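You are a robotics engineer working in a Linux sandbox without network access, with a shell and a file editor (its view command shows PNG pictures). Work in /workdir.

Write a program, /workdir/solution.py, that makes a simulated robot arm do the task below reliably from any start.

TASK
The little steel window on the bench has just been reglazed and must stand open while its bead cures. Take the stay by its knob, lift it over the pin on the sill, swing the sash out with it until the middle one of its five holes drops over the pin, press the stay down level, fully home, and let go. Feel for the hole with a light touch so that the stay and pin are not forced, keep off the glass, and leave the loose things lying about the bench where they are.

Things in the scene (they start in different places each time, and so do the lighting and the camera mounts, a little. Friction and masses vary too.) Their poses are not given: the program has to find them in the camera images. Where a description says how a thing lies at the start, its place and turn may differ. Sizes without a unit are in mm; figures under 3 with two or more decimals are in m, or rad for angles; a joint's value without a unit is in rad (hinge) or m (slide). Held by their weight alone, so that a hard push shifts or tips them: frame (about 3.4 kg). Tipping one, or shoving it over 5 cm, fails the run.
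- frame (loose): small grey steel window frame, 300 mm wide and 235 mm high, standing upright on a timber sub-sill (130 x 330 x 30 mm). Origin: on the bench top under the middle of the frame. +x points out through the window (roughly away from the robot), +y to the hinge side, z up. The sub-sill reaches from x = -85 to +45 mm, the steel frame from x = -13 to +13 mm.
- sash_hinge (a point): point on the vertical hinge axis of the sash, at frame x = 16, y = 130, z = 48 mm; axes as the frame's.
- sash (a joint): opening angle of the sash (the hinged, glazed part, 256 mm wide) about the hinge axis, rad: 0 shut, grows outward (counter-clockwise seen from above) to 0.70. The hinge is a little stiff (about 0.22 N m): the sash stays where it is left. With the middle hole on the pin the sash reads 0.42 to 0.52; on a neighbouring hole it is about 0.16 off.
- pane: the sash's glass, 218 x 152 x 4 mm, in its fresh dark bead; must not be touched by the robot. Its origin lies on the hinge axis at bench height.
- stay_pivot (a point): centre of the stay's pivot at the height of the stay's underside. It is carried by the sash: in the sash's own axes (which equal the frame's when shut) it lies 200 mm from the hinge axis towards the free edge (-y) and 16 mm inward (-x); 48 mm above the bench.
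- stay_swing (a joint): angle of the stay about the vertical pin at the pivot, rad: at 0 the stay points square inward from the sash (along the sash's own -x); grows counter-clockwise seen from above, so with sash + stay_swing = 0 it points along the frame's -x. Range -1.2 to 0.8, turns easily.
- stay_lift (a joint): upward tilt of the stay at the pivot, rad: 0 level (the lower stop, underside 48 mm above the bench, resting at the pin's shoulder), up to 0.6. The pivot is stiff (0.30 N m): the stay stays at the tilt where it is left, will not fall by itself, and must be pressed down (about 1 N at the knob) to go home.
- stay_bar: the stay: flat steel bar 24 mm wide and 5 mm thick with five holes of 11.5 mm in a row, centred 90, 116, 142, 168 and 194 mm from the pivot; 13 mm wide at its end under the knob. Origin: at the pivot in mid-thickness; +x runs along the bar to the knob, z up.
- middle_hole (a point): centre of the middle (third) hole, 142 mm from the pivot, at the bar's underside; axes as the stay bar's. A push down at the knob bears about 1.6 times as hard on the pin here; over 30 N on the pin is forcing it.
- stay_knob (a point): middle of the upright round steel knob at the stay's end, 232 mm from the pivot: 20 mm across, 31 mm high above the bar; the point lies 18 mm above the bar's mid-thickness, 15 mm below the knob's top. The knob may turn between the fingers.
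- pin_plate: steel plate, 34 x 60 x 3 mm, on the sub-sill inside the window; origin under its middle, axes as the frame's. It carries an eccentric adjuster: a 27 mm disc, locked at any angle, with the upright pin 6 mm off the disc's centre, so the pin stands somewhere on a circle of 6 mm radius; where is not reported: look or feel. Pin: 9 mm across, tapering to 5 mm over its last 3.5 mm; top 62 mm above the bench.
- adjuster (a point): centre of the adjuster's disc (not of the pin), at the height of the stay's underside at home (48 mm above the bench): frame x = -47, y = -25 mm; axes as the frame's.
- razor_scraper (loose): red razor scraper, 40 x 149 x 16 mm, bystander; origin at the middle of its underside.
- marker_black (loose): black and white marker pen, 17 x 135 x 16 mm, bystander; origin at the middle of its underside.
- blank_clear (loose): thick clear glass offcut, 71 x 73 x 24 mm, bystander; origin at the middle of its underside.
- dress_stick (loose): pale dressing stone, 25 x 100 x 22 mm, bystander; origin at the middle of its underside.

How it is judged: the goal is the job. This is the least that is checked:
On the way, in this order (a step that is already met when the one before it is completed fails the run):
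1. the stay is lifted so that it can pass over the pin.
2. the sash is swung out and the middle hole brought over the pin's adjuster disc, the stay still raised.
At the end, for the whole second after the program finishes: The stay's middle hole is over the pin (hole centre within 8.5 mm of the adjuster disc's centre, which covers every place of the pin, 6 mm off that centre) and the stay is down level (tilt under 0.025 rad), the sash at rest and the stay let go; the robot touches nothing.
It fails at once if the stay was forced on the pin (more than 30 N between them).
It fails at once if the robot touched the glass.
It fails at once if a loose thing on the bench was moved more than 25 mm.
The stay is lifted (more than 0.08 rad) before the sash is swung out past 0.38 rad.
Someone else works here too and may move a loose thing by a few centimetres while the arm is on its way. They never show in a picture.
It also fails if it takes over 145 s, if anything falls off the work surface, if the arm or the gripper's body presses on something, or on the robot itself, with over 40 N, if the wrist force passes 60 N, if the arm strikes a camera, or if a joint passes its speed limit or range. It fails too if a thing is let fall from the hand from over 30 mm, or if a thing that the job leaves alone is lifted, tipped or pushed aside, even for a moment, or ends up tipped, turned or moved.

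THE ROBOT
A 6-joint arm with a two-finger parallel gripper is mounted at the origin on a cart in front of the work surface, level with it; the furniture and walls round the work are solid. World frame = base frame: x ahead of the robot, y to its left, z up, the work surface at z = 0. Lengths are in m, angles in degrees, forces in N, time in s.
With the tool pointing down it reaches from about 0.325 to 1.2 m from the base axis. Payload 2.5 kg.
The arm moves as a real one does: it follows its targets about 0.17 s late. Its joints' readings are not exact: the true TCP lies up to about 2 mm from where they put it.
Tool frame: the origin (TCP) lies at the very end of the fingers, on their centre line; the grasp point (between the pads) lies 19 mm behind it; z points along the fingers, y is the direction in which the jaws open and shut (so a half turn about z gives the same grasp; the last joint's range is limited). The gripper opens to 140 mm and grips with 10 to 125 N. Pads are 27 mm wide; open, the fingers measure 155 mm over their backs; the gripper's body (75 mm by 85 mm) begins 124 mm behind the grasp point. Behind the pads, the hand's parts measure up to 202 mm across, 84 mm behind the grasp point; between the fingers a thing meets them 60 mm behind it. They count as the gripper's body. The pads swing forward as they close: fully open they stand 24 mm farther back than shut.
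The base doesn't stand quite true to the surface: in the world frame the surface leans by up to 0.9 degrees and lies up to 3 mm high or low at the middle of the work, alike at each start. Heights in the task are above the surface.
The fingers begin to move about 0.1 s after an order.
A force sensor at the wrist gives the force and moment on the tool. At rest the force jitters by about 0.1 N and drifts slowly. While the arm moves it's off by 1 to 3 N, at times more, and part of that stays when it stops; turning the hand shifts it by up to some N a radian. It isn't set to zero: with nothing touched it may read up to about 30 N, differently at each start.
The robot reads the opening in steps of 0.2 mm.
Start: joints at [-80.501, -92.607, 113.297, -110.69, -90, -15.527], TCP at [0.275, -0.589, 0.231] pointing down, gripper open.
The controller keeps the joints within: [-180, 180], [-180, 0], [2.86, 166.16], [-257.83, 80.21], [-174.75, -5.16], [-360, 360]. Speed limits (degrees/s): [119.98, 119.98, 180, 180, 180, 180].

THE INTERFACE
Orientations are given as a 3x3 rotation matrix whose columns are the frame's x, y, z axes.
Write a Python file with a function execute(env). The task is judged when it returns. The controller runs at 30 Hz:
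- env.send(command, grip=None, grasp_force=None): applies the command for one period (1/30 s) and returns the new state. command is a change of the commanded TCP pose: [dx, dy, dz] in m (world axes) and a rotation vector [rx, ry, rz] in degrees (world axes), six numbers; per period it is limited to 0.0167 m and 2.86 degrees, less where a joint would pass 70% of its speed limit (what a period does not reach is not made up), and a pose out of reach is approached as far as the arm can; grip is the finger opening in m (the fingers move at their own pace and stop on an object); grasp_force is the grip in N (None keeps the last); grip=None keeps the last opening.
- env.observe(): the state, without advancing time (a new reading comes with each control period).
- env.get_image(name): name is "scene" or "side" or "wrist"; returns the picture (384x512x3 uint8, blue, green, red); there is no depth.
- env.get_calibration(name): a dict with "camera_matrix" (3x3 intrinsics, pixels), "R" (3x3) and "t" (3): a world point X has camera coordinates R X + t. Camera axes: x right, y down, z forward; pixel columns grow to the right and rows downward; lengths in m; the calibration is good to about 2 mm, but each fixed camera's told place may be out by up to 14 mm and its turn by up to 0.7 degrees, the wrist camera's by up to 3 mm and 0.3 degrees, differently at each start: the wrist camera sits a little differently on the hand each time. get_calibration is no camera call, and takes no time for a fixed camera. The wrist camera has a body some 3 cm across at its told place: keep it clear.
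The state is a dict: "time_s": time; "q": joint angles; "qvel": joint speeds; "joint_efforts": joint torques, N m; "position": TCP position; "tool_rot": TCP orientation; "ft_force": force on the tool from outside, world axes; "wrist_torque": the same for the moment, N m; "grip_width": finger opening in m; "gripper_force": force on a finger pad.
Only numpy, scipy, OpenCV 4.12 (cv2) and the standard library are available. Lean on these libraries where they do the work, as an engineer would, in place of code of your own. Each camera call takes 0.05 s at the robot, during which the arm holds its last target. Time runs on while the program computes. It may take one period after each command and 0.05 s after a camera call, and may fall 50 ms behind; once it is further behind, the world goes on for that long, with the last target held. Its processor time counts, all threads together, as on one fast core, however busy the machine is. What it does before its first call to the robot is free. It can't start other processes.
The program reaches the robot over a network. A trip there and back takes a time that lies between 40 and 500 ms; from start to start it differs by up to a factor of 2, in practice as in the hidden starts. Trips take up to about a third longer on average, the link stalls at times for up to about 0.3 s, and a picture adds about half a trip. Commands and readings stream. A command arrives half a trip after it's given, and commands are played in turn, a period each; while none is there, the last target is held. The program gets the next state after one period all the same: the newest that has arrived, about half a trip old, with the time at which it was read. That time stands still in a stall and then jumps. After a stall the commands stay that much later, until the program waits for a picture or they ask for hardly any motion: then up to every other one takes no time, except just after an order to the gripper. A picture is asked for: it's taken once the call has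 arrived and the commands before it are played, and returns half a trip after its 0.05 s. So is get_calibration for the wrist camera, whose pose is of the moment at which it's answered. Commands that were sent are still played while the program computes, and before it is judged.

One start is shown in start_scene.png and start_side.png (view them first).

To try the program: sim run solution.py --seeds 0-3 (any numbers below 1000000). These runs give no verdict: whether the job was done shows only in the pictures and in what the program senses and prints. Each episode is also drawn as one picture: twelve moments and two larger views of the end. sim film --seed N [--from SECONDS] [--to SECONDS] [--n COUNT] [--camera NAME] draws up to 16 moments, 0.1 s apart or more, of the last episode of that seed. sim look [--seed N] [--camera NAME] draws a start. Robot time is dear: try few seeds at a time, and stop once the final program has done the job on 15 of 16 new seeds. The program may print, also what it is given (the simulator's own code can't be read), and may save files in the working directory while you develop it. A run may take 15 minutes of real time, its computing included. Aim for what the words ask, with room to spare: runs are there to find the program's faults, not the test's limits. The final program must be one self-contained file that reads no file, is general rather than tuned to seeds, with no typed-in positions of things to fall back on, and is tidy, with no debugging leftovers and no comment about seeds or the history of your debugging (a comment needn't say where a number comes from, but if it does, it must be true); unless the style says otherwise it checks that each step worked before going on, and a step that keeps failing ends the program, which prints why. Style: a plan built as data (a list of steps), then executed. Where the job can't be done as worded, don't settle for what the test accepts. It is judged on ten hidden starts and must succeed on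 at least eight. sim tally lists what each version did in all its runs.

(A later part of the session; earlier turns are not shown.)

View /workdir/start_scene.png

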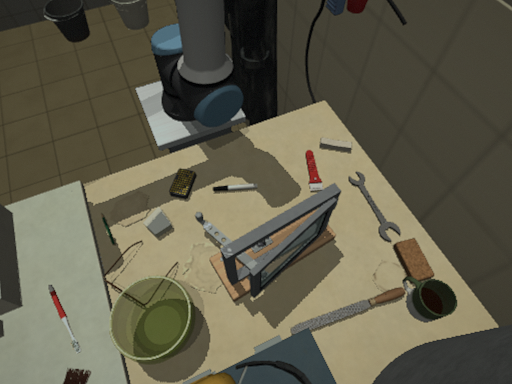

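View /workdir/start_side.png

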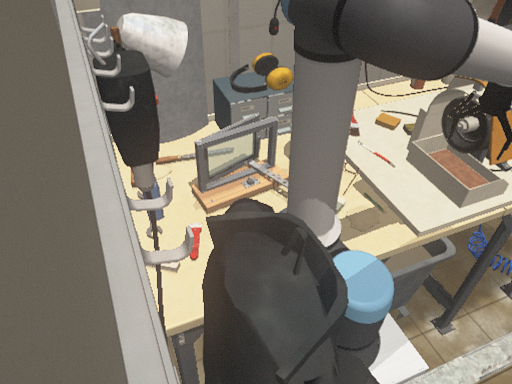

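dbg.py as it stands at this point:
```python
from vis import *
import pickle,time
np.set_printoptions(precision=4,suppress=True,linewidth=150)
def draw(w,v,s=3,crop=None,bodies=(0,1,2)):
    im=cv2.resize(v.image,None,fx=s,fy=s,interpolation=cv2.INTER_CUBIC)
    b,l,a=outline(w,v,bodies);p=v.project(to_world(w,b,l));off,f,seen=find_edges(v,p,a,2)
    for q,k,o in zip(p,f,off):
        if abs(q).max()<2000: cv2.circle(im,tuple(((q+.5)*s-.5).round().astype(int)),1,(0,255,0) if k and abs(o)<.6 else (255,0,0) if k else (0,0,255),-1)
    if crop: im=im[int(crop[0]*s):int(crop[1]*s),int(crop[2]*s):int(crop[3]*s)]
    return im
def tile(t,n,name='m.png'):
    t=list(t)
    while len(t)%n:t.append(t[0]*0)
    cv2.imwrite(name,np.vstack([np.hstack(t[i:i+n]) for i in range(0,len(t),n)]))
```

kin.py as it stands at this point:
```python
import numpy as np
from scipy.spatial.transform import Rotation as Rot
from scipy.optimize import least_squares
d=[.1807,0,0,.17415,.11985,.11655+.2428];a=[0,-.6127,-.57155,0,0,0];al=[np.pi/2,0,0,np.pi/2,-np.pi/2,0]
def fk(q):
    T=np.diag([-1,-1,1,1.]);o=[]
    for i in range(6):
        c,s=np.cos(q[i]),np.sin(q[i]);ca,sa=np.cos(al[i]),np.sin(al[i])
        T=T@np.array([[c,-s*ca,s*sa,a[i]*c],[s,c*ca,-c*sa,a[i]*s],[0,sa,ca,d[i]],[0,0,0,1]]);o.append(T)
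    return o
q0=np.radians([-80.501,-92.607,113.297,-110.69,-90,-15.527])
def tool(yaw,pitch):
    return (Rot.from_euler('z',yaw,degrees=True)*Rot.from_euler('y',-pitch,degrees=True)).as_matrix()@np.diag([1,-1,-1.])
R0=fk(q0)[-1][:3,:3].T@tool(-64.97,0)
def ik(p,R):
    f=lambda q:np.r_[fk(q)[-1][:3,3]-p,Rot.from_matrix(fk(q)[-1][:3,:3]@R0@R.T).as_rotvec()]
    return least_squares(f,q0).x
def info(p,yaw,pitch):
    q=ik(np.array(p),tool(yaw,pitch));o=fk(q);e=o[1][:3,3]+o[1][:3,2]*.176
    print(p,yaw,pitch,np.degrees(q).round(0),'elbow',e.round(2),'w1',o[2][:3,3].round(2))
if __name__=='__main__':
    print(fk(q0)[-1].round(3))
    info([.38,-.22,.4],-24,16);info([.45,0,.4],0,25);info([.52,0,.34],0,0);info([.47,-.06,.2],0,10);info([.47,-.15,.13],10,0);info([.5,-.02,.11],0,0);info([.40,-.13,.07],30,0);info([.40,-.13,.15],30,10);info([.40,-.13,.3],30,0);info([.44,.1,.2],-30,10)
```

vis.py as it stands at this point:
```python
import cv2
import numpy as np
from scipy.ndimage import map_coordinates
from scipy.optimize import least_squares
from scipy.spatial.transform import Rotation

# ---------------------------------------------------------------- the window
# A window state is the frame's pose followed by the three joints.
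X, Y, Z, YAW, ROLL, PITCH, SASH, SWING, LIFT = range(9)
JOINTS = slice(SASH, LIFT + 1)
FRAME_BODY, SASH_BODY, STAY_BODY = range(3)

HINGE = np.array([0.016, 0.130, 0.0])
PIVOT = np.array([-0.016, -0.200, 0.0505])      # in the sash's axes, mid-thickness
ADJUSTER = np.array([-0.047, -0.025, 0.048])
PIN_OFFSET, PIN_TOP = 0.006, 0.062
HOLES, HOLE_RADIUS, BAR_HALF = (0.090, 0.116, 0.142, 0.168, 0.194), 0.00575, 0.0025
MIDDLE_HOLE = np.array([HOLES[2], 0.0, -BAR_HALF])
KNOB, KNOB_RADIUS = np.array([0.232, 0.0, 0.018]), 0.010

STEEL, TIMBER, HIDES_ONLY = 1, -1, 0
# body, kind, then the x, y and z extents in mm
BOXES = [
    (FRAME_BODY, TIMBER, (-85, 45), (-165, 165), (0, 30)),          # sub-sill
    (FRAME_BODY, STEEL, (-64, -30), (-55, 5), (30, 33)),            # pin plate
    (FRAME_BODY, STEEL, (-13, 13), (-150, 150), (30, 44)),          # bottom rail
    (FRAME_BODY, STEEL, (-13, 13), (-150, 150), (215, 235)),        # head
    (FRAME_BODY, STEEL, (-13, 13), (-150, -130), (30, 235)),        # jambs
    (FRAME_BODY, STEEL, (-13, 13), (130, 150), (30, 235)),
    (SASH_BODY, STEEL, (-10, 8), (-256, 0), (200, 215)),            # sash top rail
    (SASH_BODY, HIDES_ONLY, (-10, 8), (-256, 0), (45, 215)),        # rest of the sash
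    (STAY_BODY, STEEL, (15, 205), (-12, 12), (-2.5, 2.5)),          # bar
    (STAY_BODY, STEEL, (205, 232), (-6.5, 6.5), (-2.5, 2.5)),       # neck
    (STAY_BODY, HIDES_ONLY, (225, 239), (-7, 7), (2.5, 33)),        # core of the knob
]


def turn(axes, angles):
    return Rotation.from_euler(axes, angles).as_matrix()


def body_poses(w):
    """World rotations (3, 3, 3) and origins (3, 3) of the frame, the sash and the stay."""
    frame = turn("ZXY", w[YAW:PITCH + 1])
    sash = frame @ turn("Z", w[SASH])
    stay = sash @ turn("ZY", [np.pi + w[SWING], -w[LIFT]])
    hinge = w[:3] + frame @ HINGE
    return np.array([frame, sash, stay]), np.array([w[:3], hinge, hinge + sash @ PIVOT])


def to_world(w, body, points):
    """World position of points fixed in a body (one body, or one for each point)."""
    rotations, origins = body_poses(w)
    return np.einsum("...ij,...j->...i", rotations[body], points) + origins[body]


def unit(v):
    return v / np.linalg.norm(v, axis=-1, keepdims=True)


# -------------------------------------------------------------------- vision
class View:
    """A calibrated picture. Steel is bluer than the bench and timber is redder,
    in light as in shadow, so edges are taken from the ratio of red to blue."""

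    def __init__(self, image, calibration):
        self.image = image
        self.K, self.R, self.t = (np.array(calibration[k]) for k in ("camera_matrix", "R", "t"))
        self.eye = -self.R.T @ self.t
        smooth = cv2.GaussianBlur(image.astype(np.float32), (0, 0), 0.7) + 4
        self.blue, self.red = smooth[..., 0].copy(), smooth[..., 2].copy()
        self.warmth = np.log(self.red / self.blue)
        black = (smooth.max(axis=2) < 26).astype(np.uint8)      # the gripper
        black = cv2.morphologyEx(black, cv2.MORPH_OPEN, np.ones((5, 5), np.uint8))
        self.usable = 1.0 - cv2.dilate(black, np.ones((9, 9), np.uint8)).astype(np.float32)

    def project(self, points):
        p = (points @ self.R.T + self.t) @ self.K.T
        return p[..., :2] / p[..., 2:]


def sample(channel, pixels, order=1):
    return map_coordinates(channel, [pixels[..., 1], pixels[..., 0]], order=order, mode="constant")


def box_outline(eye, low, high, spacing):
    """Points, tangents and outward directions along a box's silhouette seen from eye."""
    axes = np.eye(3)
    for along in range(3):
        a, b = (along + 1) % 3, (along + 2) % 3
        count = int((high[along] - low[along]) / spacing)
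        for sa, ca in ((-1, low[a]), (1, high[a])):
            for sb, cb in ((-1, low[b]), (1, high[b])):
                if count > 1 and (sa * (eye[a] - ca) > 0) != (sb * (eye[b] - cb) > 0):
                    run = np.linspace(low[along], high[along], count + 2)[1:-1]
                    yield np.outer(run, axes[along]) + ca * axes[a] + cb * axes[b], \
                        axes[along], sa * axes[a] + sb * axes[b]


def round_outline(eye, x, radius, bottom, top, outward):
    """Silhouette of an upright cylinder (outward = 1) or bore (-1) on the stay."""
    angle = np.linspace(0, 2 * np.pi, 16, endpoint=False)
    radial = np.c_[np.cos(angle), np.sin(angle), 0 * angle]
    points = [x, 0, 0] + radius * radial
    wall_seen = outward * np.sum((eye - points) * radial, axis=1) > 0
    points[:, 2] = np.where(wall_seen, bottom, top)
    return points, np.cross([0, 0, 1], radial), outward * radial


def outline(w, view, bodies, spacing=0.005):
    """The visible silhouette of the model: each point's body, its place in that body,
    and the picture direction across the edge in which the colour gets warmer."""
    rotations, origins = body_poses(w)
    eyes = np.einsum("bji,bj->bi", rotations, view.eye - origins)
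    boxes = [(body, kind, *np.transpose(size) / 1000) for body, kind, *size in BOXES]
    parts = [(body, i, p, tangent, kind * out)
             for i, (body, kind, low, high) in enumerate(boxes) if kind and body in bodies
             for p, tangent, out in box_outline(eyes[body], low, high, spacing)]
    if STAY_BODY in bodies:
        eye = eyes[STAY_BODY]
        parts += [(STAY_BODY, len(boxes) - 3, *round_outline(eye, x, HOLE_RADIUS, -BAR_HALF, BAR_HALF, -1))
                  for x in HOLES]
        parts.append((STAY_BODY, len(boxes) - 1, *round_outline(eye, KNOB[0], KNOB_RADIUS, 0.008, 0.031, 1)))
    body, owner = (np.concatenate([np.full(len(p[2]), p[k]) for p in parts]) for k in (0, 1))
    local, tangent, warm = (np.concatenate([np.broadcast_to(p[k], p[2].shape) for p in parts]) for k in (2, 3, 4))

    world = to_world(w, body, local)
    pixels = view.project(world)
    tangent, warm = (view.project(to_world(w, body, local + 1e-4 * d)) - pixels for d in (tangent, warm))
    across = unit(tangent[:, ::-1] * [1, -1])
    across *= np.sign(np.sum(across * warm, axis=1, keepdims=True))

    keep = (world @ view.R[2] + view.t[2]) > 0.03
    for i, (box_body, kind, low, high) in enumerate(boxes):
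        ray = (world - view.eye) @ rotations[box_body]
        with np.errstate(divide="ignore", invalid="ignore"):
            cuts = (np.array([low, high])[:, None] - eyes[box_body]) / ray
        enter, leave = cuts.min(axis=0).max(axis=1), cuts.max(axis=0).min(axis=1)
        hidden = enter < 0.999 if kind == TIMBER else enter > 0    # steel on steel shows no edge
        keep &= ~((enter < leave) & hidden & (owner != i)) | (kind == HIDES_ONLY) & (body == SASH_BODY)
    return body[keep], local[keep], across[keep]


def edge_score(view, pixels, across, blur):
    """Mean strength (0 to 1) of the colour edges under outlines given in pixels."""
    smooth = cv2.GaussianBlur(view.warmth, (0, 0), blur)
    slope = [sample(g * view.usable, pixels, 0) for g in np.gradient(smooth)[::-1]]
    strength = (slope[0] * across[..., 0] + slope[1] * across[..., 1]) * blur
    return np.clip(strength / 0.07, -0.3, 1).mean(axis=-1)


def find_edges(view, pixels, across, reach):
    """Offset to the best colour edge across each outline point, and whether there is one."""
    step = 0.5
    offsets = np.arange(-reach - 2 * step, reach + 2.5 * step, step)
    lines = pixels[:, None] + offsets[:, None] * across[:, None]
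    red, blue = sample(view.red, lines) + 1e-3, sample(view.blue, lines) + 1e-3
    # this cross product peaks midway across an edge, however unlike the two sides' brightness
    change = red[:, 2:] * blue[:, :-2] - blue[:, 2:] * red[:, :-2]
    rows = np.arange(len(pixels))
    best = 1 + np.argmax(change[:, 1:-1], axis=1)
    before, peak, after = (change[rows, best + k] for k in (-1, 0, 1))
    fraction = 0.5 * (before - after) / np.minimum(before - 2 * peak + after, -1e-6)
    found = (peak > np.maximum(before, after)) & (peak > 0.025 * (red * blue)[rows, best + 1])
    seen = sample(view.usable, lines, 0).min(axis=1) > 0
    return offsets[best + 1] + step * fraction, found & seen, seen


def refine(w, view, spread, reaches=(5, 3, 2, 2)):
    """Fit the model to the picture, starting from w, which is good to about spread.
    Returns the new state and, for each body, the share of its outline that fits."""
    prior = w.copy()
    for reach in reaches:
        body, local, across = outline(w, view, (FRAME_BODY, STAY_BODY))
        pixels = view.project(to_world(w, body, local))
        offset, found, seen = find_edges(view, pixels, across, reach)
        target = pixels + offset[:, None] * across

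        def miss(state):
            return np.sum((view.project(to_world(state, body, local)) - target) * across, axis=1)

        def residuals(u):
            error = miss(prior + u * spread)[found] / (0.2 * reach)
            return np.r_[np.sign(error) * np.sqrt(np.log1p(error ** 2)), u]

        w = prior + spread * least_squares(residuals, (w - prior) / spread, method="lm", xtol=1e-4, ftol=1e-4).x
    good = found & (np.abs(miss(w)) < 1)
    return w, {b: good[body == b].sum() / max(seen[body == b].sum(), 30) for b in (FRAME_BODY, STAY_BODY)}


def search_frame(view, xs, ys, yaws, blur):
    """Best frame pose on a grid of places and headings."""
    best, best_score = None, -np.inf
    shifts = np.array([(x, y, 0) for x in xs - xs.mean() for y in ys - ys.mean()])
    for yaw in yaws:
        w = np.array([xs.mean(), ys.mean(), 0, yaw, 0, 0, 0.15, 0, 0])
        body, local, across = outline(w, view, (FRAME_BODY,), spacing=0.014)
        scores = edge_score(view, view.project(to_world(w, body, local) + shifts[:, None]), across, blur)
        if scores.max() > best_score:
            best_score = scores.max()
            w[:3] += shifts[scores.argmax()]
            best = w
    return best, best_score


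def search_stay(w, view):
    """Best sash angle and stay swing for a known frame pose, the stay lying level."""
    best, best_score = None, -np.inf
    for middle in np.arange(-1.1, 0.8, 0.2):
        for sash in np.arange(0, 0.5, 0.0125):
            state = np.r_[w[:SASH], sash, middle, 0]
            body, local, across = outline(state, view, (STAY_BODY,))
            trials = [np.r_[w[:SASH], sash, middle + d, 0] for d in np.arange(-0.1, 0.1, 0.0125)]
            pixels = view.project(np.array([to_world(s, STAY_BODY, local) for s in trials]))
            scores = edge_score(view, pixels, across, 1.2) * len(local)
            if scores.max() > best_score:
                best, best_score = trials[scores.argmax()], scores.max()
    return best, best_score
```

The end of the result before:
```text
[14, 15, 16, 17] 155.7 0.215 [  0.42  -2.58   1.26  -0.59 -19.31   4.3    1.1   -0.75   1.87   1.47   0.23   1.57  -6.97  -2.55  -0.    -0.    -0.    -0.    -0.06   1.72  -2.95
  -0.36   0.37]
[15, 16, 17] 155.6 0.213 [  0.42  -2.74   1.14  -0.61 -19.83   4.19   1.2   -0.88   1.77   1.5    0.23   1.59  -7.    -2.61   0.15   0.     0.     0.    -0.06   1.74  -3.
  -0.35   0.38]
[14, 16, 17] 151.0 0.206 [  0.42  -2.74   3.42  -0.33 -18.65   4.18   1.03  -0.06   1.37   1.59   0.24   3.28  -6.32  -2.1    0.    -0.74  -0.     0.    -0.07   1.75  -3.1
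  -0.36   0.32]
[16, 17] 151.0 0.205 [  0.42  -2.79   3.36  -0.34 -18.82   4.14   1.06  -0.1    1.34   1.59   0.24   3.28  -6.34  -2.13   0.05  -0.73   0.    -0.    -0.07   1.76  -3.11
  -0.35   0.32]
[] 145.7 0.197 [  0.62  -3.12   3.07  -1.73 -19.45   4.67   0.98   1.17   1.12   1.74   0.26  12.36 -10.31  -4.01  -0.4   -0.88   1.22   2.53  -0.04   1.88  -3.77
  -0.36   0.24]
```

```bash
cd /workdir; python3 - <<'E'
s=open('vis.py').read()
s=s.replace("(30, 44))","(30, 41))").replace("(-150, -130)","(-150, -132)").replace("(130, 150)","(132, 150)").replace("(215, 235)","(217, 235)")
s=s.replace("""    (SASH_BODY, STEEL, (-10, 8), (-256, 0), (200, 215)),            # sash top rail
    (SASH_BODY, HIDES_ONLY, (-10, 8), (-256, 0), (45, 215)),        # rest of the sash
""","")
s=s.replace(" | (kind == HIDES_ONLY) & (body == SASH_BODY)","")
s=s.replace("(15, 205), (-12, 12)","(0, 205), (-12, 12)")
open('vis.py','w').write(s)
E
cat > v4.py <<'E'
from dbg import *
o=pickle.load(open('d/p1.pkl','rb'))
V=[View(x[2],x[1]) for x in o][4:8]
w=np.array([0.6393,0.0075,-0.0049,0.0769,0.0042,0.0033,0.1902,0.1839,0]);sp=np.array([.01,.01,.005,.03,.01,.01,.05,.05,.002])
T=[]
for z in (.037,.048,.062):
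  for v in V:
    wi,_=refine(w,v,sp)
    g=np.arange(20,-20.01,-.1)*1e-3;xx,yy=np.meshgrid(g,g,indexing='ij')
    p=v.project(to_world(wi,0,np.dstack([xx-.047,yy-.025,0*xx+z]))).astype(np.float32)
    im=cv2.remap(v.image,p,None,cv2.INTER_CUBIC)
    for r in (60,135):cv2.circle(im,(200,200),r,(0,0,255),1)
    cv2.circle(im,(200,200),2,(0,0,255),1)
    T.append(im)
tile(T,4)
E
python3 v4.py
```

View /workdir/m.png

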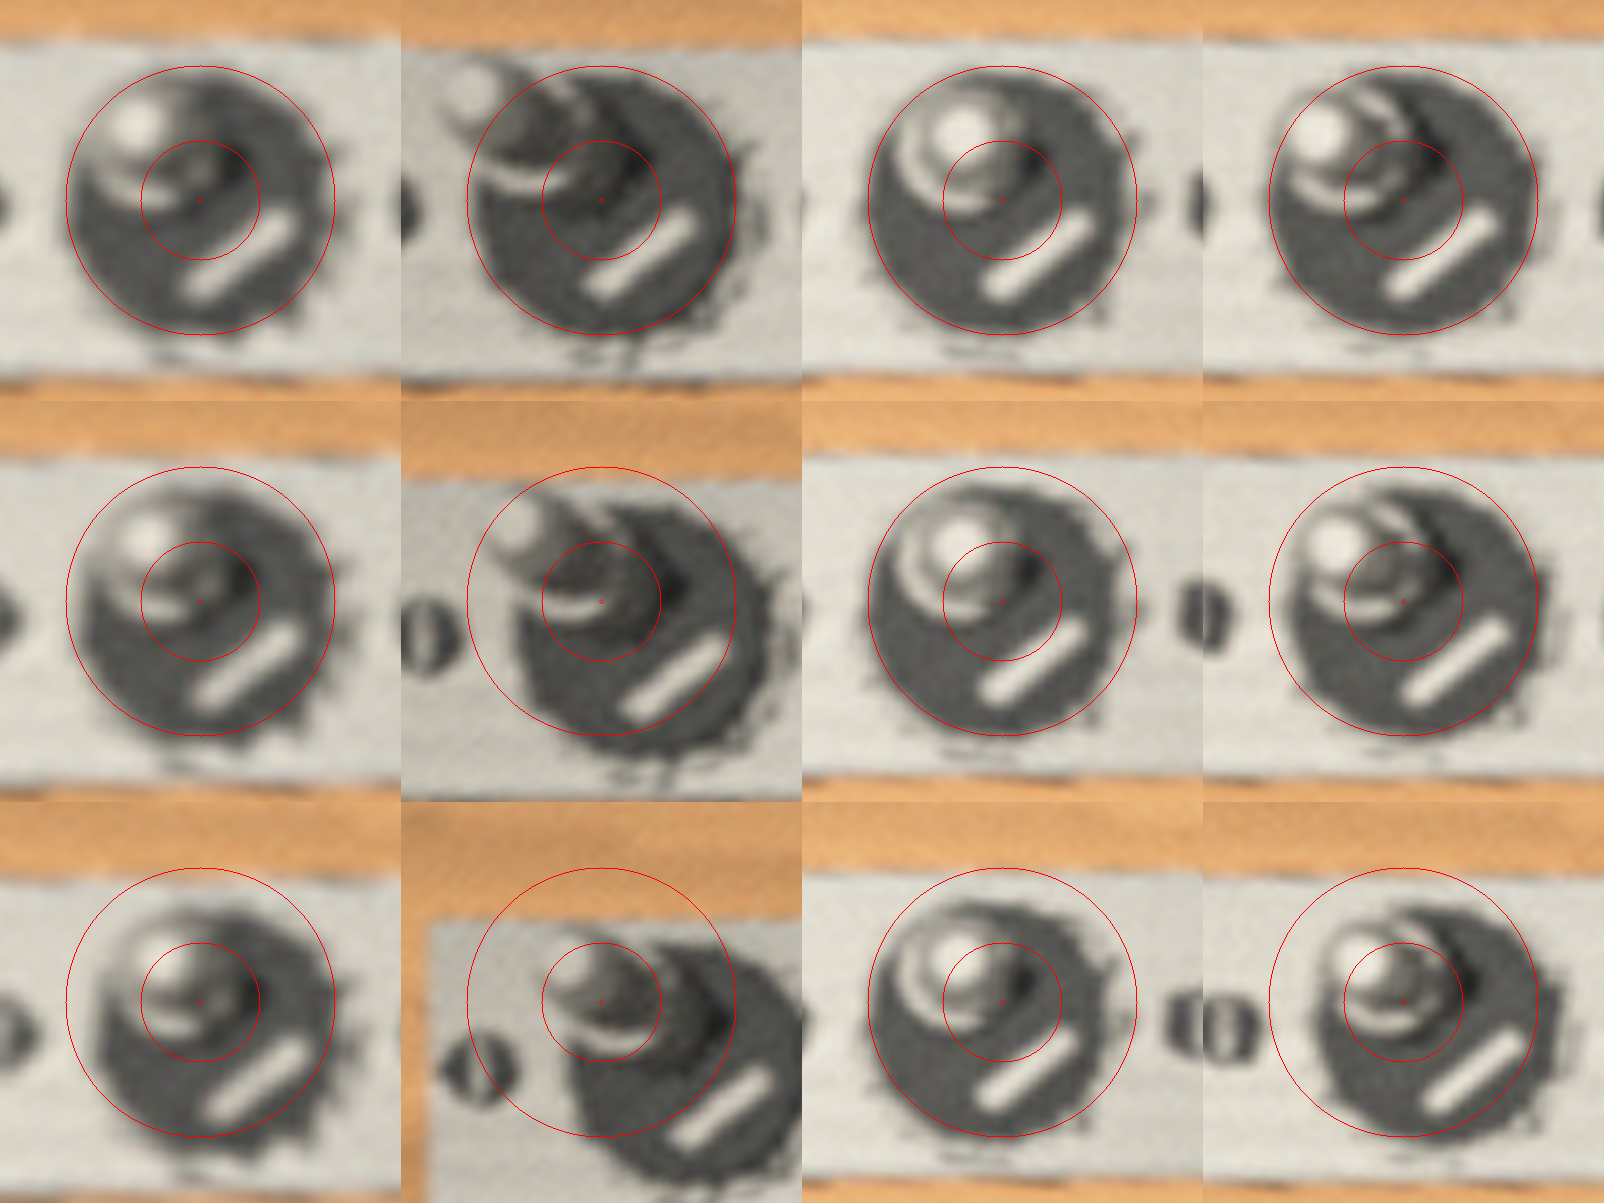

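```bash
cd /workdir; cat >> vis.py <<'E'


def locate_pin(w, view):
    """The pin's place in the frame's axes, and how well the picture matches the adjuster:
    a dark disc on a bright plate, with the pin's bright top opposite a bright slot."""
    ring = np.linspace(0, 2 * np.pi, 12, endpoint=False)
    # in mm: towards the pin, sideways, height; then the expected shade
    marks = [(6 + r * np.cos(a), r * np.sin(a), 62, 1) for r in (0.5, 1.3) for a in ring[::2]]
    marks += [(6 + 4.4 * np.cos(a), 4.4 * np.sin(a), 56, 0.4) for a in ring]
    marks += [(x, y, 37, shade) for x, shade in ((-6.8, 1), (-3.6, 0), (-10, 0)) for y in range(-5, 6)]
    marks += [(x, y, 37, 0) for x in (-4, -2, 0) for y in (-11, -9, 9, 11)]
    marks += [(15.3 * np.cos(a), 15.3 * np.sin(a), 33, 0.9) for a in ring]
    marks = np.array(marks)
    angles = np.radians(np.arange(0, 360, 2))
    nudges = np.arange(-0.0012, 0.0013, 0.0003)
    centres = np.array([(ADJUSTER[0] + x, ADJUSTER[1] + y, 0) for x in nudges for y in nudges])
    points = np.einsum("aij,mj->ami", turn("Z", angles[:, None]), marks[:, :3] / 1000) + centres[:, None, None]
    grey = cv2.cvtColor(view.image, cv2.COLOR_BGR2GRAY).astype(np.float32)
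    seen = np.log(sample(grey, view.project(to_world(w, FRAME_BODY, points))) + 10)
    match = unit(seen - seen.mean(axis=-1, keepdims=True) + 1e-9) @ unit(marks[:, 3] - marks[:, 3].mean())
    c, a = np.unravel_index(match.argmax(), match.shape)
    return centres[c] + [PIN_OFFSET * np.cos(angles[a]), PIN_OFFSET * np.sin(angles[a]), ADJUSTER[2]], match.max()
E
for s in $(seq 16 39); do sim look --seed $s >/dev/null; done
cat > v5.py <<'E'
from dbg import *
import glob,kin
o=pickle.load(open('d/p1.pkl','rb'))
w=np.array([0.6393,0.0075,-0.0049,0.0769,0.0042,0.0033,0.1902,0.1839,0]);sp=np.array([.01,.01,.005,.03,.01,.01,.05,.05,.002])
for x in o[3:8]:
    v=View(x[2],x[1]);wi,_=refine(w,v,sp);t=time.time();print(locate_pin(wi,v),time.time()-t)
T=[];W=[]
for f in sorted(glob.glob('pics/look_*.png'),key=lambda f:int(f[10:-4])):
    if f.endswith('_5.png'):continue
    v=View(cv2.imread(f),o[0][1])
    w,s=search_frame(v,np.arange(.42,.88,.008),np.arange(-.25,.3,.008),np.radians(np.arange(-51,52,3)),2.)
    w,s2=search_stay(w,v)
    print(f,w[[0,1,3,6,7]],round(s,2),round(s2),to_world(w,2,KNOB));W.append(w)
    T.append(draw(w,v,1,(90,330,140,390),(0,2)))
tile(T,8);np.save('d/W.npy',W)
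E
python3 v5.py
```

View /workdir/m.png

```text
(array([-0.0424, -0.0202,  0.048 ]), np.float64(0.9397194405064186)) 0.20003914833068848
(array([-0.0421, -0.0212,  0.048 ]), np.float64(0.9544320863169581)) 0.21503114700317383
(array([-0.0424, -0.0205,  0.048 ]), np.float64(0.9348151306628791)) 0.23602986335754395
(array([-0.0421, -0.0209,  0.048 ]), np.float64(0.9786118635772317)) 0.20572161674499512
(array([-0.0426, -0.0204,  0.048 ]), np.float64(0.9671203674922607)) 0.15270233154296875
pics/look_1.png [0.628  0.006  0.0524 0.2    0.175 ] 0.72 92 [ 0.4605 -0.1572  0.0685]
pics/look_2.png [0.516  0.126  0.576  0.1125 0.0125] 0.77 119 [ 0.396  -0.0705  0.0685]
pics/look_3.png [ 0.628   0.022  -0.1047  0.15    0.125 ] 0.68 87 [ 0.4219 -0.0902  0.0685]
pics/look_4.png [ 0.604  -0.01    0.2094  0.2    -0.025 ] 0.71 92 [ 0.4425 -0.1564  0.0685]
pics/look_6.png [ 0.62   -0.042  -0.3142  0.1375  0.075 ] 0.47 70 [ 0.3937 -0.0938  0.0685]
pics/look_7.png [ 0.612  -0.074  -0.3142  0.0625  0.175 ] 0.62 73 [ 0.3708 -0.1273  0.0685]
pics/look_8.png [0.628  0.126  0.3665 0.15   0.05  ] 0.67 93 [ 0.4855 -0.0532  0.0685]
pics/look_9.png [ 0.62   -0.034  -0.3142  0.1375  0.1   ] 0.57 74 [ 0.3932 -0.0916  0.0685]
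pics/look_10.png [0.556  0.054  0.4712 0.0625 0.1375] 0.5 113 [ 0.4175 -0.1475  0.0685]
pics/look_11.png [0.628  0.142  0.3142 0.075  0.0875] 0.81 122 [ 0.458  -0.027   0.0685]
pics/look_12.png [ 0.628   0.006  -0.2618  0.15    0.25  ] 0.56 79 [ 0.4091 -0.1015  0.0685]
pics/look_13.png [0.612  0.038  0.2094 0.0875 0.0625] 0.57 101 [ 0.4267 -0.109   0.0685]
pics/look_14.png [ 0.66   -0.026  -0.4712  0.1125 -0.0125] 0.62 79 [ 0.4319 -0.0149  0.0685]
pics/look_15.png [0.564  0.15   0.2618 0.0625 0.2625] 0.58 100 [ 0.4012 -0.0434  0.0685]
pics/look_16.png [0.596  0.038  0.3142 0.0625 0.1875] 0.5 107 [ 0.4337 -0.1493  0.0685]
pics/look_17.png [ 0.62    0.094  -0.0524  0.15    0.075 ] 0.68 87 [ 0.4178 -0.0175  0.0685]
pics/look_18.png [0.62  0.07  0.    0.125 0.1  ] 0.64 77 [ 0.4189 -0.0522  0.0685]
pics/look_19.png [ 0.58   -0.026   0.2094  0.1     0.075 ] 0.68 84 [ 0.3992 -0.1779  0.0685]
pics/look_20.png [ 0.612  -0.002   0.1047  0.225   0.0625] 0.62 86 [ 0.4496 -0.1541  0.0685]
pics/look_21.png [0.644  0.022  0.     0.175  0.0625] 0.74 86 [ 0.4536 -0.1023  0.0685]
pics/look_22.png [ 0.596   0.078  -0.0524  0.0875  0.125 ] 0.7 87 [ 0.3808 -0.0304  0.0685]
pics/look_23.png [0.62   0.022  0.2094 0.0875 0.1625] 0.58 102 [ 0.4439 -0.1463  0.0685]
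pics/look_24.png [0.604  0.038  0.1047 0.1875 0.2125] 0.54 86 [ 0.4455 -0.1394  0.0685]
pics/look_25.png [0.62   0.046  0.2094 0.1625 0.1375] 0.65 88 [ 0.4639 -0.1288  0.0685]
pics/look_26.png [ 0.556  -0.026   0.1047  0.1375  0.2   ] 0.68 76 [ 0.3811 -0.1923  0.0685]
pics/look_27.png [ 0.652  -0.034   0.      0.1125  0.0375] 0.65 95 [ 0.4452 -0.1392  0.0685]
pics/look_28.png [ 0.596   0.022  -0.1047  0.1625  0.125 ] 0.73 94 [ 0.3929 -0.0931  0.0685]
pics/look_29.png [ 0.628   0.03   -0.2094  0.175   0.175 ] 0.6 92 [ 0.4181 -0.078   0.0685]
pics/look_30.png [0.564  0.054  0.576  0.2125 0.2   ] 0.74 109 [ 0.5096 -0.1744  0.0685]
pics/look_31.png [ 0.628   0.102   0.2094  0.1125 -0.025 ] 0.61 98 [ 0.4429 -0.0302  0.0685]
pics/look_32.png [ 0.596   0.006  -0.1047  0.0625  0.1375] 0.57 85 [ 0.3701 -0.0876  0.0685]
pics/look_33.png [ 0.644   0.03    0.2618  0.1625 -0.0125] 0.59 96 [ 0.481  -0.122   0.0685]
pics/look_34.png [ 0.604  -0.034  -0.2618  0.1375  0.0625] 0.68 67 [ 0.3809 -0.0947  0.0685]
pics/look_35.png [0.588  0.102  0.3665 0.1    0.075 ] 0.63 92 [ 0.4332 -0.0763  0.0685]
pics/look_36.png [0.628  0.062  0.2094 0.0625 0.125 ] 0.6 95 [ 0.441  -0.0942  0.0685]
pics/look_37.png [0.66   0.126  0.1047 0.0625 0.0125] 0.67 114 [0.4516 0.0156 0.0685]
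pics/look_38.png [ 0.644   0.102  -0.1047  0.1625  0.1125] 0.71 89 [ 0.4404 -0.0103  0.0685]
pics/look_39.png [ 0.62   -0.002   0.1047  0.125   0.0625] 0.54 83 [ 0.4301 -0.1363  0.0685]
pics/look_40.png [0.652  0.102  0.3142 0.125  0.075 ] 0.71 89 [ 0.4956 -0.0713  0.0685]
pics/look_41.png [0.612  0.134  0.3142 0.175  0.1125] 0.68 100 [ 0.4756 -0.0528  0.0685]
```

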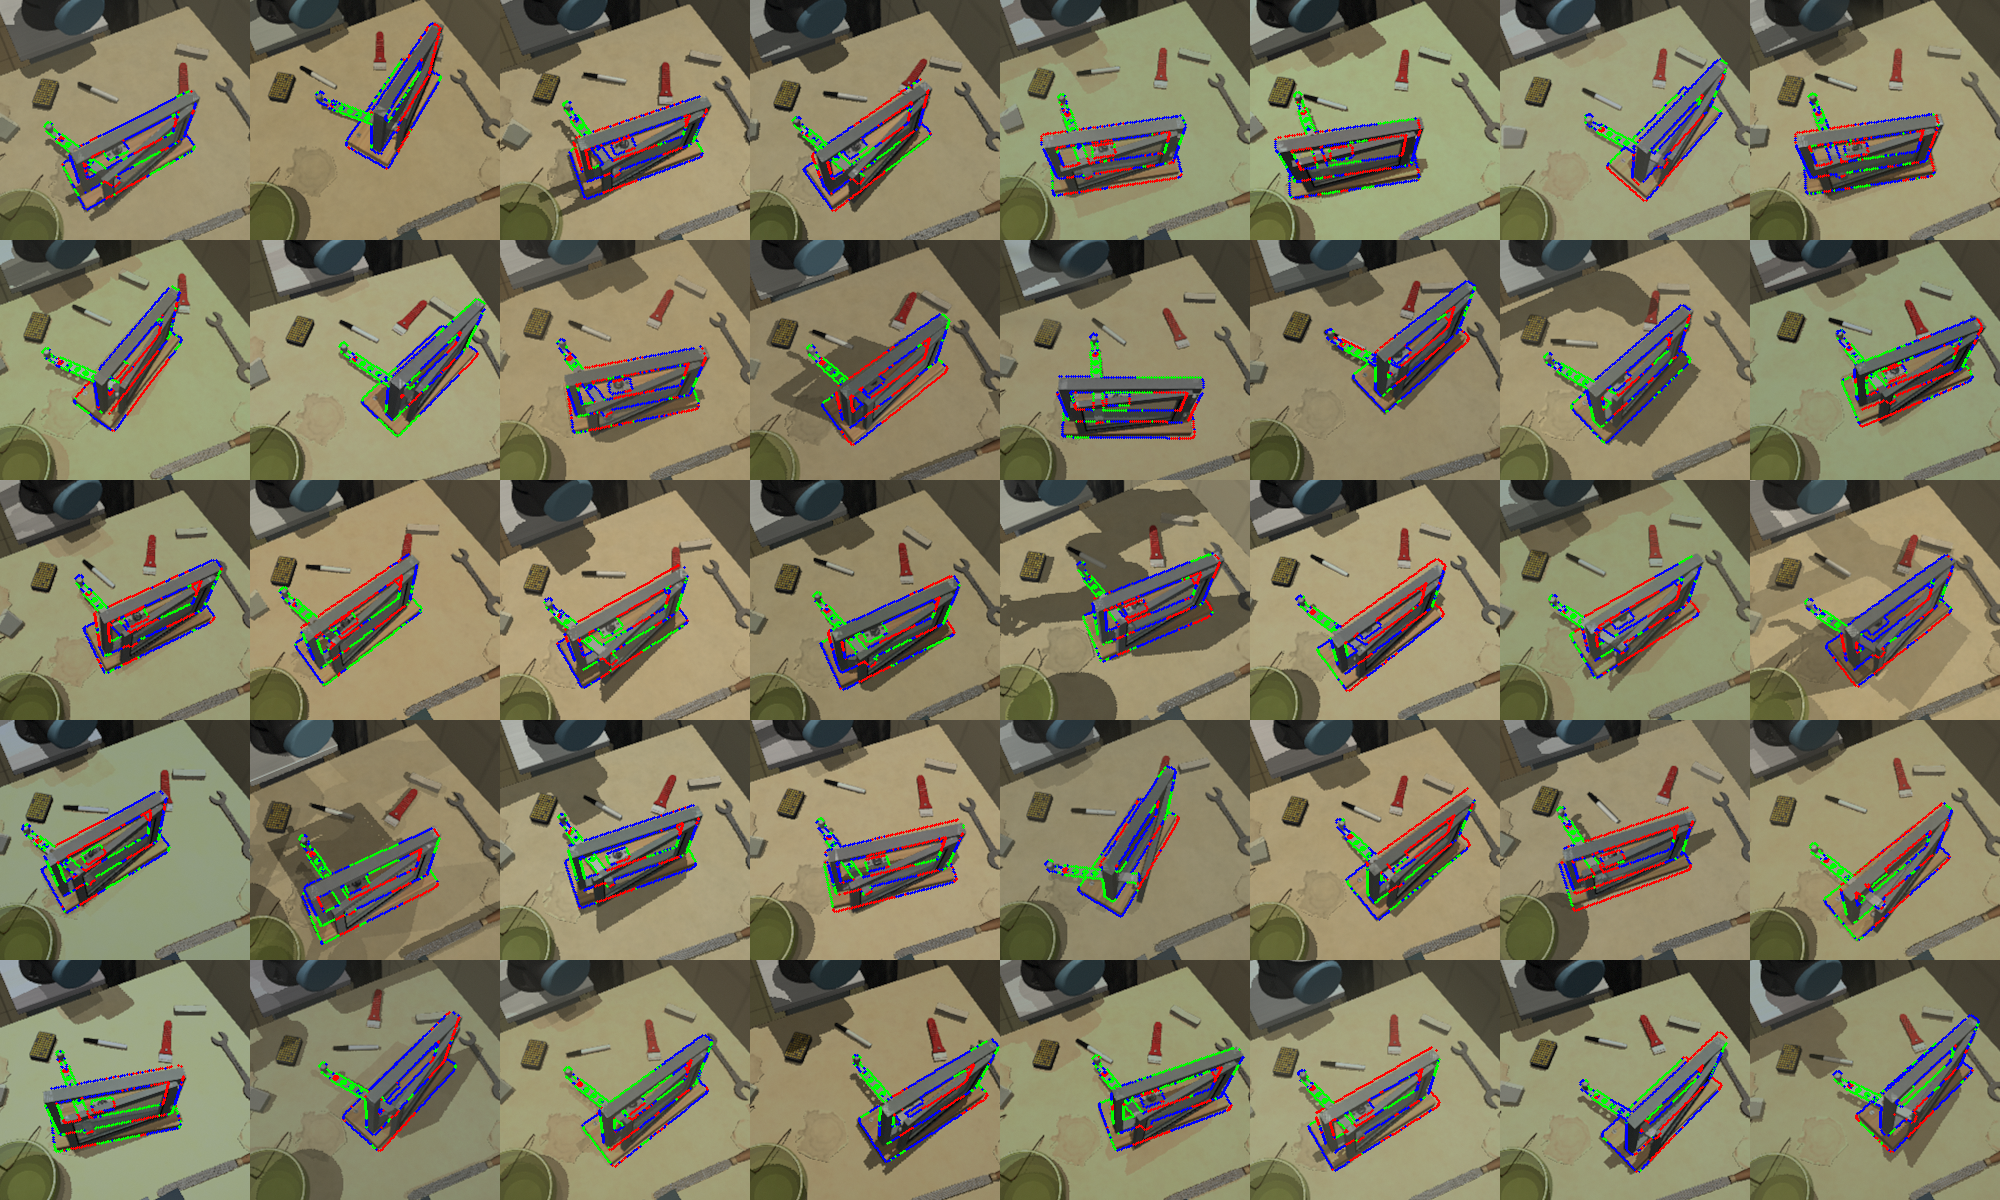

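```bash
cd /workdir; cat > head.py <<'E'
"""Prop a small steel window open on the middle hole of its stay.

An edge model of the window is fitted to the camera pictures. The hand takes the
stay's knob and then moves as if it were part of the stay, so every move is planned
in the window's own joints. The job is the list PLAN at the end of the file.
"""
from collections import namedtuple

E
cat > ctl.py <<'E'


# ----------------------------------------------------------------------- arm
PERIOD = 1 / 30

# top speed, how far the command may run ahead of the last reading, force that stops the move
Pace = namedtuple("Pace", "speed lead force")
TRAVEL = Pace(0.22, 0.20, 20.0)
APPROACH = Pace(0.04, 0.015, 8.0)
CARRY = Pace(0.035, 0.015, 9.0)
FEEL = Pace(0.005, 0.0015, 3.5)
TURN_RADIUS = 0.3       # a radian of hand turn counts as this much travel


class StepFailed(Exception):
    pass


def require(condition, why):
    if not condition:
        raise StepFailed(why)


def hand_down(heading):
    """Fingers down, with the wrist camera on the side that heading points to."""
    return turn("ZX", [heading, np.pi])


class Arm:
    """Keeps the commanded pose and streams force-guarded moves."""

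    def __init__(self, env):
        self.env = env
        self.state = env.observe()
        self.position = np.array(self.state["position"])
        self.rotation = np.array(self.state["tool_rot"])

    def command(self, position, rotation):
        spin = Rotation.from_matrix(rotation @ self.rotation.T).as_rotvec(degrees=True)
        self.state = self.env.send(np.r_[position - self.position, spin])
        self.position, self.rotation = position, rotation

    def hold(self, seconds):
        """Stand still; returns the mean force read meanwhile."""
        forces = []
        for _ in range(round(seconds / PERIOD)):
            self.state = self.env.send(np.zeros(6))
            forces.append(self.state["ft_force"])
        return np.mean(forces, axis=0)

    def settle(self):
        """Wait until the readings have caught up with the commands; returns the force."""
        self.hold(0.3)
        self.env.get_calibration("wrist")       # answered only after all earlier commands
        return self.hold(0.15)

    def view(self, camera):
        self.hold(0.45)
        return View(self.env.get_image(camera), self.env.get_calibration(camera))

    def fingers(self, opening, force=None):
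        """Move the fingers and wait for them to stop; returns the opening reached."""
        self.env.send(np.zeros(6), grip=opening, grasp_force=force)
        self.settle()
        for _ in range(20):
            before, when = self.state["grip_width"], self.state["time_s"]
            self.hold(0.2)
            if self.state["time_s"] > when + 0.1 and abs(self.state["grip_width"] - before) < 0.0003:
                break
        return self.state["grip_width"]

    def follow(self, path, pace, zero=None):
        """Follow path(u), u from 0 to 1, until the force departs from zero by more than
        the pace allows. Returns the u reached. The move slows down when the readings
        fall behind, which bounds the overshoot however slow the link is."""
        zero = np.array(self.state["ft_force"]) if zero is None else zero
        poses = [path(u) for u in np.linspace(0, 1, 9)]
        length = 1e-5 + 8 * max(max(np.linalg.norm(q - p), TURN_RADIUS * Rotation.from_matrix(s @ r.T).magnitude())
                                for (p, r), (q, s) in zip(poses, poses[1:]))
        acceleration, speed, u = pace.speed / 0.4, 0.0, 0.0
        deadline = self.state["time_s"] + 5 + 2 * length * (1 / pace.speed + 1 / pace.lead)
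        while u < 1 and np.linalg.norm(self.state["ft_force"] - zero) < pace.force:
            require(self.state["time_s"] < deadline, "the arm does not follow its commands")
            lead = np.linalg.norm(self.position - self.state["position"])
            speed = min(speed + acceleration * PERIOD,
                        pace.speed * np.clip(1.5 * (1 - lead / pace.lead), 0, 1),
                        np.sqrt(2 * acceleration * (1 - u) * length))
            u = min(1.0, u + speed * PERIOD / length)
            self.command(*path(u))
        return u

    def move(self, position, rotation, pace):
        """Go to a pose on an arc round the base: a chord would swing the elbow backwards."""
        start, end = (np.array([np.hypot(*p[:2]), np.arctan2(p[1], p[0]), p[2]]) for p in (self.position, position))
        first = self.rotation
        spin = Rotation.from_matrix(rotation @ first.T).as_rotvec()

        def path(u):
            radius, bearing, height = start + u * (end - start)
            return (np.array([radius * np.cos(bearing), radius * np.sin(bearing), height]),
                    Rotation.from_rotvec(u * spin).as_matrix() @ first)

        require(self.follow(path, pace) == 1, "the hand met something on its way")


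# ----------------------------------------------------------------------- job
TRAVEL_HEIGHT = 0.32            # fingertips well above the window's head
SURVEY_REACH = 0.49             # nearer the base and high up, the elbow nears the wall
FINGERS_OPEN, GRIP_FORCE = 0.050, 15.0
GRIP_DEPTH = 0.012              # fingertips below the middle of the knob
CARRY_LIFT, AIM_LIFT = 0.21, 0.14       # the middle hole clears the pin from 0.10 rad up
HOME_LIFT = 0.015               # a stop met below this tilt is the stay's seat

# how well the state is known before a look: x, y, z, yaw, roll, pitch, sash, swing, lift
ROUGHLY = np.array([0.01, 0.01, 0.005, 0.03, 0.008, 0.008, 0.03, 0.03, 0.001])
CLOSELY = np.array([0.002, 0.002, 0.002, 0.01, 0.001, 0.001, 0.02, 0.02, 0.0002])
TILT_OPEN = np.r_[CLOSELY[:LIFT], 0.05]


class Job:
    """What is known about the window, and the steps. Each step checks its own result."""

    def __init__(self, env):
        self.arm = Arm(env)
        self.window = None      # window state
        self.pin = None         # in the frame's axes
        self.holding = False

    def look(self, spread=CLOSELY, view=None):
        """The window state that fits a wrist picture."""
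        window, fit = refine(self.window, view or self.arm.view("wrist"), spread)
        require(fit[FRAME_BODY] > 0.55, f"the frame is not where expected (fit {fit[FRAME_BODY]:.2f})")
        require(fit[STAY_BODY] > 0.5, f"the stay is not where expected (fit {fit[STAY_BODY]:.2f})")
        return window

    def hole_miss(self, window):
        """From the pin to the middle hole as it would lie with the stay level, in the frame's plane."""
        level = np.r_[np.zeros(SASH), window[SASH], window[SWING], 0]
        return (to_world(level, STAY_BODY, MIDDLE_HOLE) - self.pin)[:2]

    def joints_over_pin(self, offset=(0, 0)):
        """Sash angle and stay swing that put the middle hole over the pin, plus an offset."""
        return least_squares(lambda j: 1000 * (self.hole_miss(np.r_[np.zeros(SASH), j]) - offset), [0.47, -0.68]).x

    def steer(self, joints, pace, zero=None):
        """Move the held stay to (sash, swing, lift). False if a force stopped it short."""
        start, end = self.window, np.r_[self.window[:SASH], joints]
        rotations, origins = body_poses(start)
        grip_position = rotations[STAY_BODY].T @ (self.arm.position - origins[STAY_BODY])
        grip_rotation = rotations[STAY_BODY].T @ self.arm.rotation

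        def path(u):
            rotations, origins = body_poses(start + u * (end - start))
            return origins[STAY_BODY] + rotations[STAY_BODY] @ grip_position, rotations[STAY_BODY] @ grip_rotation

        reached = self.arm.follow(path, pace, zero)
        self.window = start + reached * (end - start)
        return reached == 1

    def tilt(self, lift, pace, zero=None):
        return self.steer(np.r_[self.window[SASH:LIFT], lift], pace, zero)

    def find_window(self):
        view = self.arm.view("scene")
        w, _ = search_frame(view, np.arange(0.40, 0.90, 0.008), np.arange(-0.30, 0.35, 0.008),
                            np.radians(np.arange(-54, 55, 3)), blur=2.0)
        self.window, score = search_frame_near(view, w)
        require(score > 0.3, f"no window in the scene picture (score {score:.2f})")

    def survey(self):
        arm = self.arm
        arm.env.send(np.zeros(6), grip=FINGERS_OPEN, grasp_force=GRIP_FORCE)
        arm.move(np.r_[arm.position[:2], TRAVEL_HEIGHT], arm.rotation, TRAVEL)
        place = to_world(self.window, FRAME_BODY, np.array([-0.135, -0.04, 0]))[:2]
        place *= max(1, SURVEY_REACH / np.linalg.norm(place))
        arm.move(np.r_[place, TRAVEL_HEIGHT], hand_down(self.window[YAW]), TRAVEL)
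        view = arm.view("wrist")
        w, _ = search_frame_near(view, self.window)
        self.window, _ = refine(w, view, ROUGHLY, bodies=(FRAME_BODY,))
        self.window, _ = search_stay(self.window, view)
        self.window = self.look(ROUGHLY, view)

    def find_pin(self):
        """Read the adjuster from two places; the readings must agree."""
        pins = []
        for standpoint in ([-0.150, -0.040, 0.17], [-0.135, -0.025, 0.115]):
            self.arm.move(to_world(self.window, FRAME_BODY, np.array(standpoint)), hand_down(self.window[YAW]), TRAVEL)
            view = self.arm.view("wrist")
            self.window = self.look(ROUGHLY, view)
            pin, match = locate_pin(self.window, view)
            require(match > 0.5, f"the adjuster is not recognised (match {match:.2f})")
            pins.append(pin)
        require(np.linalg.norm(pins[0] - pins[1]) < 0.0025, "the two looks at the pin disagree")
        self.pin = np.mean(pins, axis=0)

    def take_knob(self):
        arm = self.arm

        def at_knob(above):
            stay = body_poses(self.window)[0][STAY_BODY]
            return to_world(self.window, STAY_BODY, KNOB + [0, 0, above]), stay @ hand_down(np.pi)

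        if arm.state["grip_width"] < FINGERS_OPEN - 0.005:
            arm.fingers(FINGERS_OPEN)
        arm.move(*at_knob(0.045), TRAVEL)
        self.window = self.look()
        arm.move(*at_knob(0.025), APPROACH)
        arm.move(*at_knob(-GRIP_DEPTH), APPROACH)
        width = arm.fingers(0.0, GRIP_FORCE)
        require(abs(width - 2 * KNOB_RADIUS) < 0.004, f"the fingers closed to {1000 * width:.0f} mm, not on the knob")
        self.holding = True
        self.window = self.look()

    def lift_stay(self):
        require(self.tilt(CARRY_LIFT, CARRY), "the stay resists lifting")
        seen = self.look(TILT_OPEN)[LIFT]
        require(abs(seen - CARRY_LIFT) < 0.05, f"the stay is tilted by {seen:.2f} rad")

    def swing_out(self):
        require(self.steer(np.r_[self.joints_over_pin(), CARRY_LIFT], CARRY), "the sash resists swinging")
        require(self.tilt(AIM_LIFT, CARRY), "the stay met something above the pin")
        self.window = self.look()
        require(np.linalg.norm(self.hole_miss(self.window)) < 0.010, "the middle hole is not near the pin")

    def line_up(self):
        for _ in range(4):
            if np.linalg.norm(self.hole_miss(self.window)) < 0.0005:
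                return
            require(self.steer(np.r_[self.joints_over_pin(), AIM_LIFT], CARRY), "the stay resists lining up")
            self.window = self.look()
        require(np.linalg.norm(self.hole_miss(self.window)) < 0.0012, "the hole will not line up with the pin")

    def feel_down(self):
        """Lower the stay with a light touch, yielding to sideways force from the pin.
        True if it reached its seat, False if it came to rest on the pin."""
        self.tilt(self.window[LIFT] - 0.01, FEEL)
        zero = self.arm.settle()        # includes the friction of the stay's pivot
        for _ in range(8):
            require(not self.tilt(-0.03, FEEL, zero), "no seat was felt under the stay")
            force = (self.arm.settle() - zero) @ body_poses(self.window)[0][FRAME_BODY]
            sideways = np.linalg.norm(force[:2])
            if self.window[LIFT] < HOME_LIFT and force[2] > 2:
                return True
            if sideways > 1.5:
                offset = self.hole_miss(self.window) + 0.0005 * force[:2] / sideways
                self.steer(np.r_[self.joints_over_pin(offset), self.window[LIFT]], FEEL._replace(force=8.0))
                self.arm.settle()
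            elif force[2] > 2.5:
                break
        return False

    def press_home(self):
        """Try where the pin was seen, then on a ring round that place."""
        ring = [0.0035 * np.array([np.cos(a), np.sin(a)]) for a in np.radians([0, 180, 60, 240, 120, 300])]
        for offset in ring:
            if self.feel_down():
                return
            require(self.tilt(0.125, APPROACH._replace(force=20.0)), "the stay is stuck on the pin")
            self.arm.settle()
            require(self.steer(np.r_[self.joints_over_pin(offset), 0.125], CARRY), "the stay catches on the pin")
            self.arm.settle()
        require(self.feel_down(), "the hole was not found by touch")

    def let_go(self):
        arm = self.arm
        require(arm.fingers(FINGERS_OPEN) > FINGERS_OPEN - 0.005, "the fingers do not open")
        self.holding = False
        arm.move(arm.position + [0, 0, 0.055], arm.rotation, APPROACH)

    def inspect(self):
        self.window[LIFT] = 0
        self.window = self.look(TILT_OPEN)
        miss, lift = np.linalg.norm(self.hole_miss(self.window)), self.window[LIFT]
        require(miss < 0.003, f"the middle hole is {1000 * miss:.1f} mm from the pin")
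        require(lift < 0.025, f"the stay is still tilted by {lift:.3f} rad")


Step = namedtuple("Step", "name action tries")
PLAN = [
    Step("find the window", Job.find_window, 3),
    Step("survey the frame and the stay", Job.survey, 2),
    Step("find the pin", Job.find_pin, 2),
    Step("take the knob", Job.take_knob, 2),
    Step("lift the stay", Job.lift_stay, 2),
    Step("swing the sash out", Job.swing_out, 2),
    Step("line the hole up with the pin", Job.line_up, 2),
    Step("press the stay home", Job.press_home, 1),
    Step("let go", Job.let_go, 2),
    Step("inspect the result", Job.inspect, 2),
]


def execute(env):
    job = Job(env)
    for step in PLAN:
        for attempt in range(1, step.tries + 1):
            try:
                step.action(job)
                break
            except StepFailed as why:
                print(f"{step.name}: try {attempt} of {step.tries} failed: {why}")
                job.arm.settle()
        else:
            print(f"Stopped: could not {step.name}.")
            if job.holding:
                job.arm.fingers(FINGERS_OPEN)
            return
    print("Done: the stay is home on its middle hole.")
E
python3 - <<'E'
s=open('vis.py').read()
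s=s.replace("def refine(w, view, spread, reaches=(5, 3, 2, 2)):","def refine(w, view, spread, bodies=(FRAME_BODY, STAY_BODY)):")
s=s.replace("for reach in reaches:","for reach in (5, 3, 2, 2):").replace("outline(w, view, (FRAME_BODY, STAY_BODY))","outline(w, view, bodies)").replace("for b in (FRAME_BODY, STAY_BODY)}","for b in bodies}")
s=s.replace('''def search_stay(''','''def search_frame_near(view, w):
    steps = np.arange(-0.048, 0.05, 0.004)
    return search_frame(view, w[X] + steps, w[Y] + steps, w[YAW] + np.radians(np.arange(-15, 16)), blur=1.5)


def search_stay(''')
open('vis.py','w').write(s)
E
cat > wrap.py <<'E'


# ---- development logging (not part of the solution)
import pickle as _pk, os as _os
np.set_printoptions(precision=4,suppress=True,linewidth=170)
_L={'log':[],'views':[],'marks':[]}
_exec=execute
class _Env:
    def __init__(s,e): s.e=e;s.p=np.array(e.observe()['position'])
    def __getattr__(s,n): return getattr(s.e,n)
    def send(s,c,**k):
        st=s.e.send(c,**k);s.p=s.p+np.array(c[:3]);_L['log'].append(np.r_[st['time_s'],s.p,st['position'],st['ft_force'],st['grip_width'],st['q'],st['wrist_torque']]);return st
_refine=refine
def refine(w,view,spread,**k):
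    r=_refine(w,view,spread,**k);_L['views'].append((view.image,dict(camera_matrix=view.K,R=view.R,t=view.t),w.copy(),spread,r[0].copy()))
    _L['fit'].append([round(float(x),2) for x in r[1].values()]+[round(float(r[0][LIFT]),3)]);return r
_lp=locate_pin
def locate_pin(w,v):
    r=_lp(w,v);_L['fit'].append(('pin',(r[0][:2]*1e3).round(1).tolist(),round(float(r[1]),2)));return r
def _wrap(st):
    def f(job):
        _L['fit']=[]
        try: st.action(job)
        finally:
            t=job.arm.state['time_s'];_L['marks'].append((st.name,len(_L['log'])));_L['pin']=job.pin
            print(f"{t:6.1f} {st.name[:14]:14s}",job.window[[0,1,2,3,6,7,8]],_L['fit'],'' if job.pin is None or job.window[SASH]<.35 else (job.hole_miss(job.window)*1e3).round(1))
    return Step(st.name,f,st.tries)
PLAN=[_wrap(s) for s in PLAN]
def execute(env):
    t0=env.observe()['time_s'];env.get_calibration('wrist');print('trip',round(env.observe()['time_s']-t0,2))
    try: _exec(_Env(env))
    finally:
        _L['end']=[(env.get_image(n),env.get_calibration(n)) for n in ('wrist','side')]
        n=f"/workdir/d/r_{int(_L['views'][0][0].sum())%100000}.pkl";print(n);_pk.dump(_L,open(n,'wb'))
E
cat > mk.sh <<'E'
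cat head.py vis.py ctl.py > solution.py; cat solution.py wrap.py > dev.py
E
sh mk.sh; cat > v6.py <<'E'
from solution import *
import kin
E=[]
for w in np.load('d/W.npy'):
    p=to_world(w,0,np.array([-.135,-.04,0]))[:2];p*=max(1,.49/np.linalg.norm(p));r=[]
    for P,y in ((np.r_[p,.32],w[3]),(to_world(w,0,np.array([-.15,-.04,.17])),w[3]),(to_world(w,2,KNOB+[0,0,.045]),w[3]+w[6]+w[7])):
        q=kin.ik(P,hand_down(y));o=kin.fk(q);r.append(np.r_[(o[1][:3,3]+o[1][:3,2]*.176)[:2],np.degrees(q[2])])
    E.append(r)
E=np.array(E);print(E.min(0).round(2),E.max(0).round(2))
E
python3 v6.py
```

```text
[[ -0.19   0.21 115.66]
 [ -0.2    0.2  129.13]
 [ -0.16   0.19 131.57]] [[-9.0000e-02  2.7000e-01  1.1895e+02]
 [-6.0000e-02  3.0000e-01  1.3747e+02]
 [ 4.0000e-02  3.3000e-01  1.4434e+02]]
```

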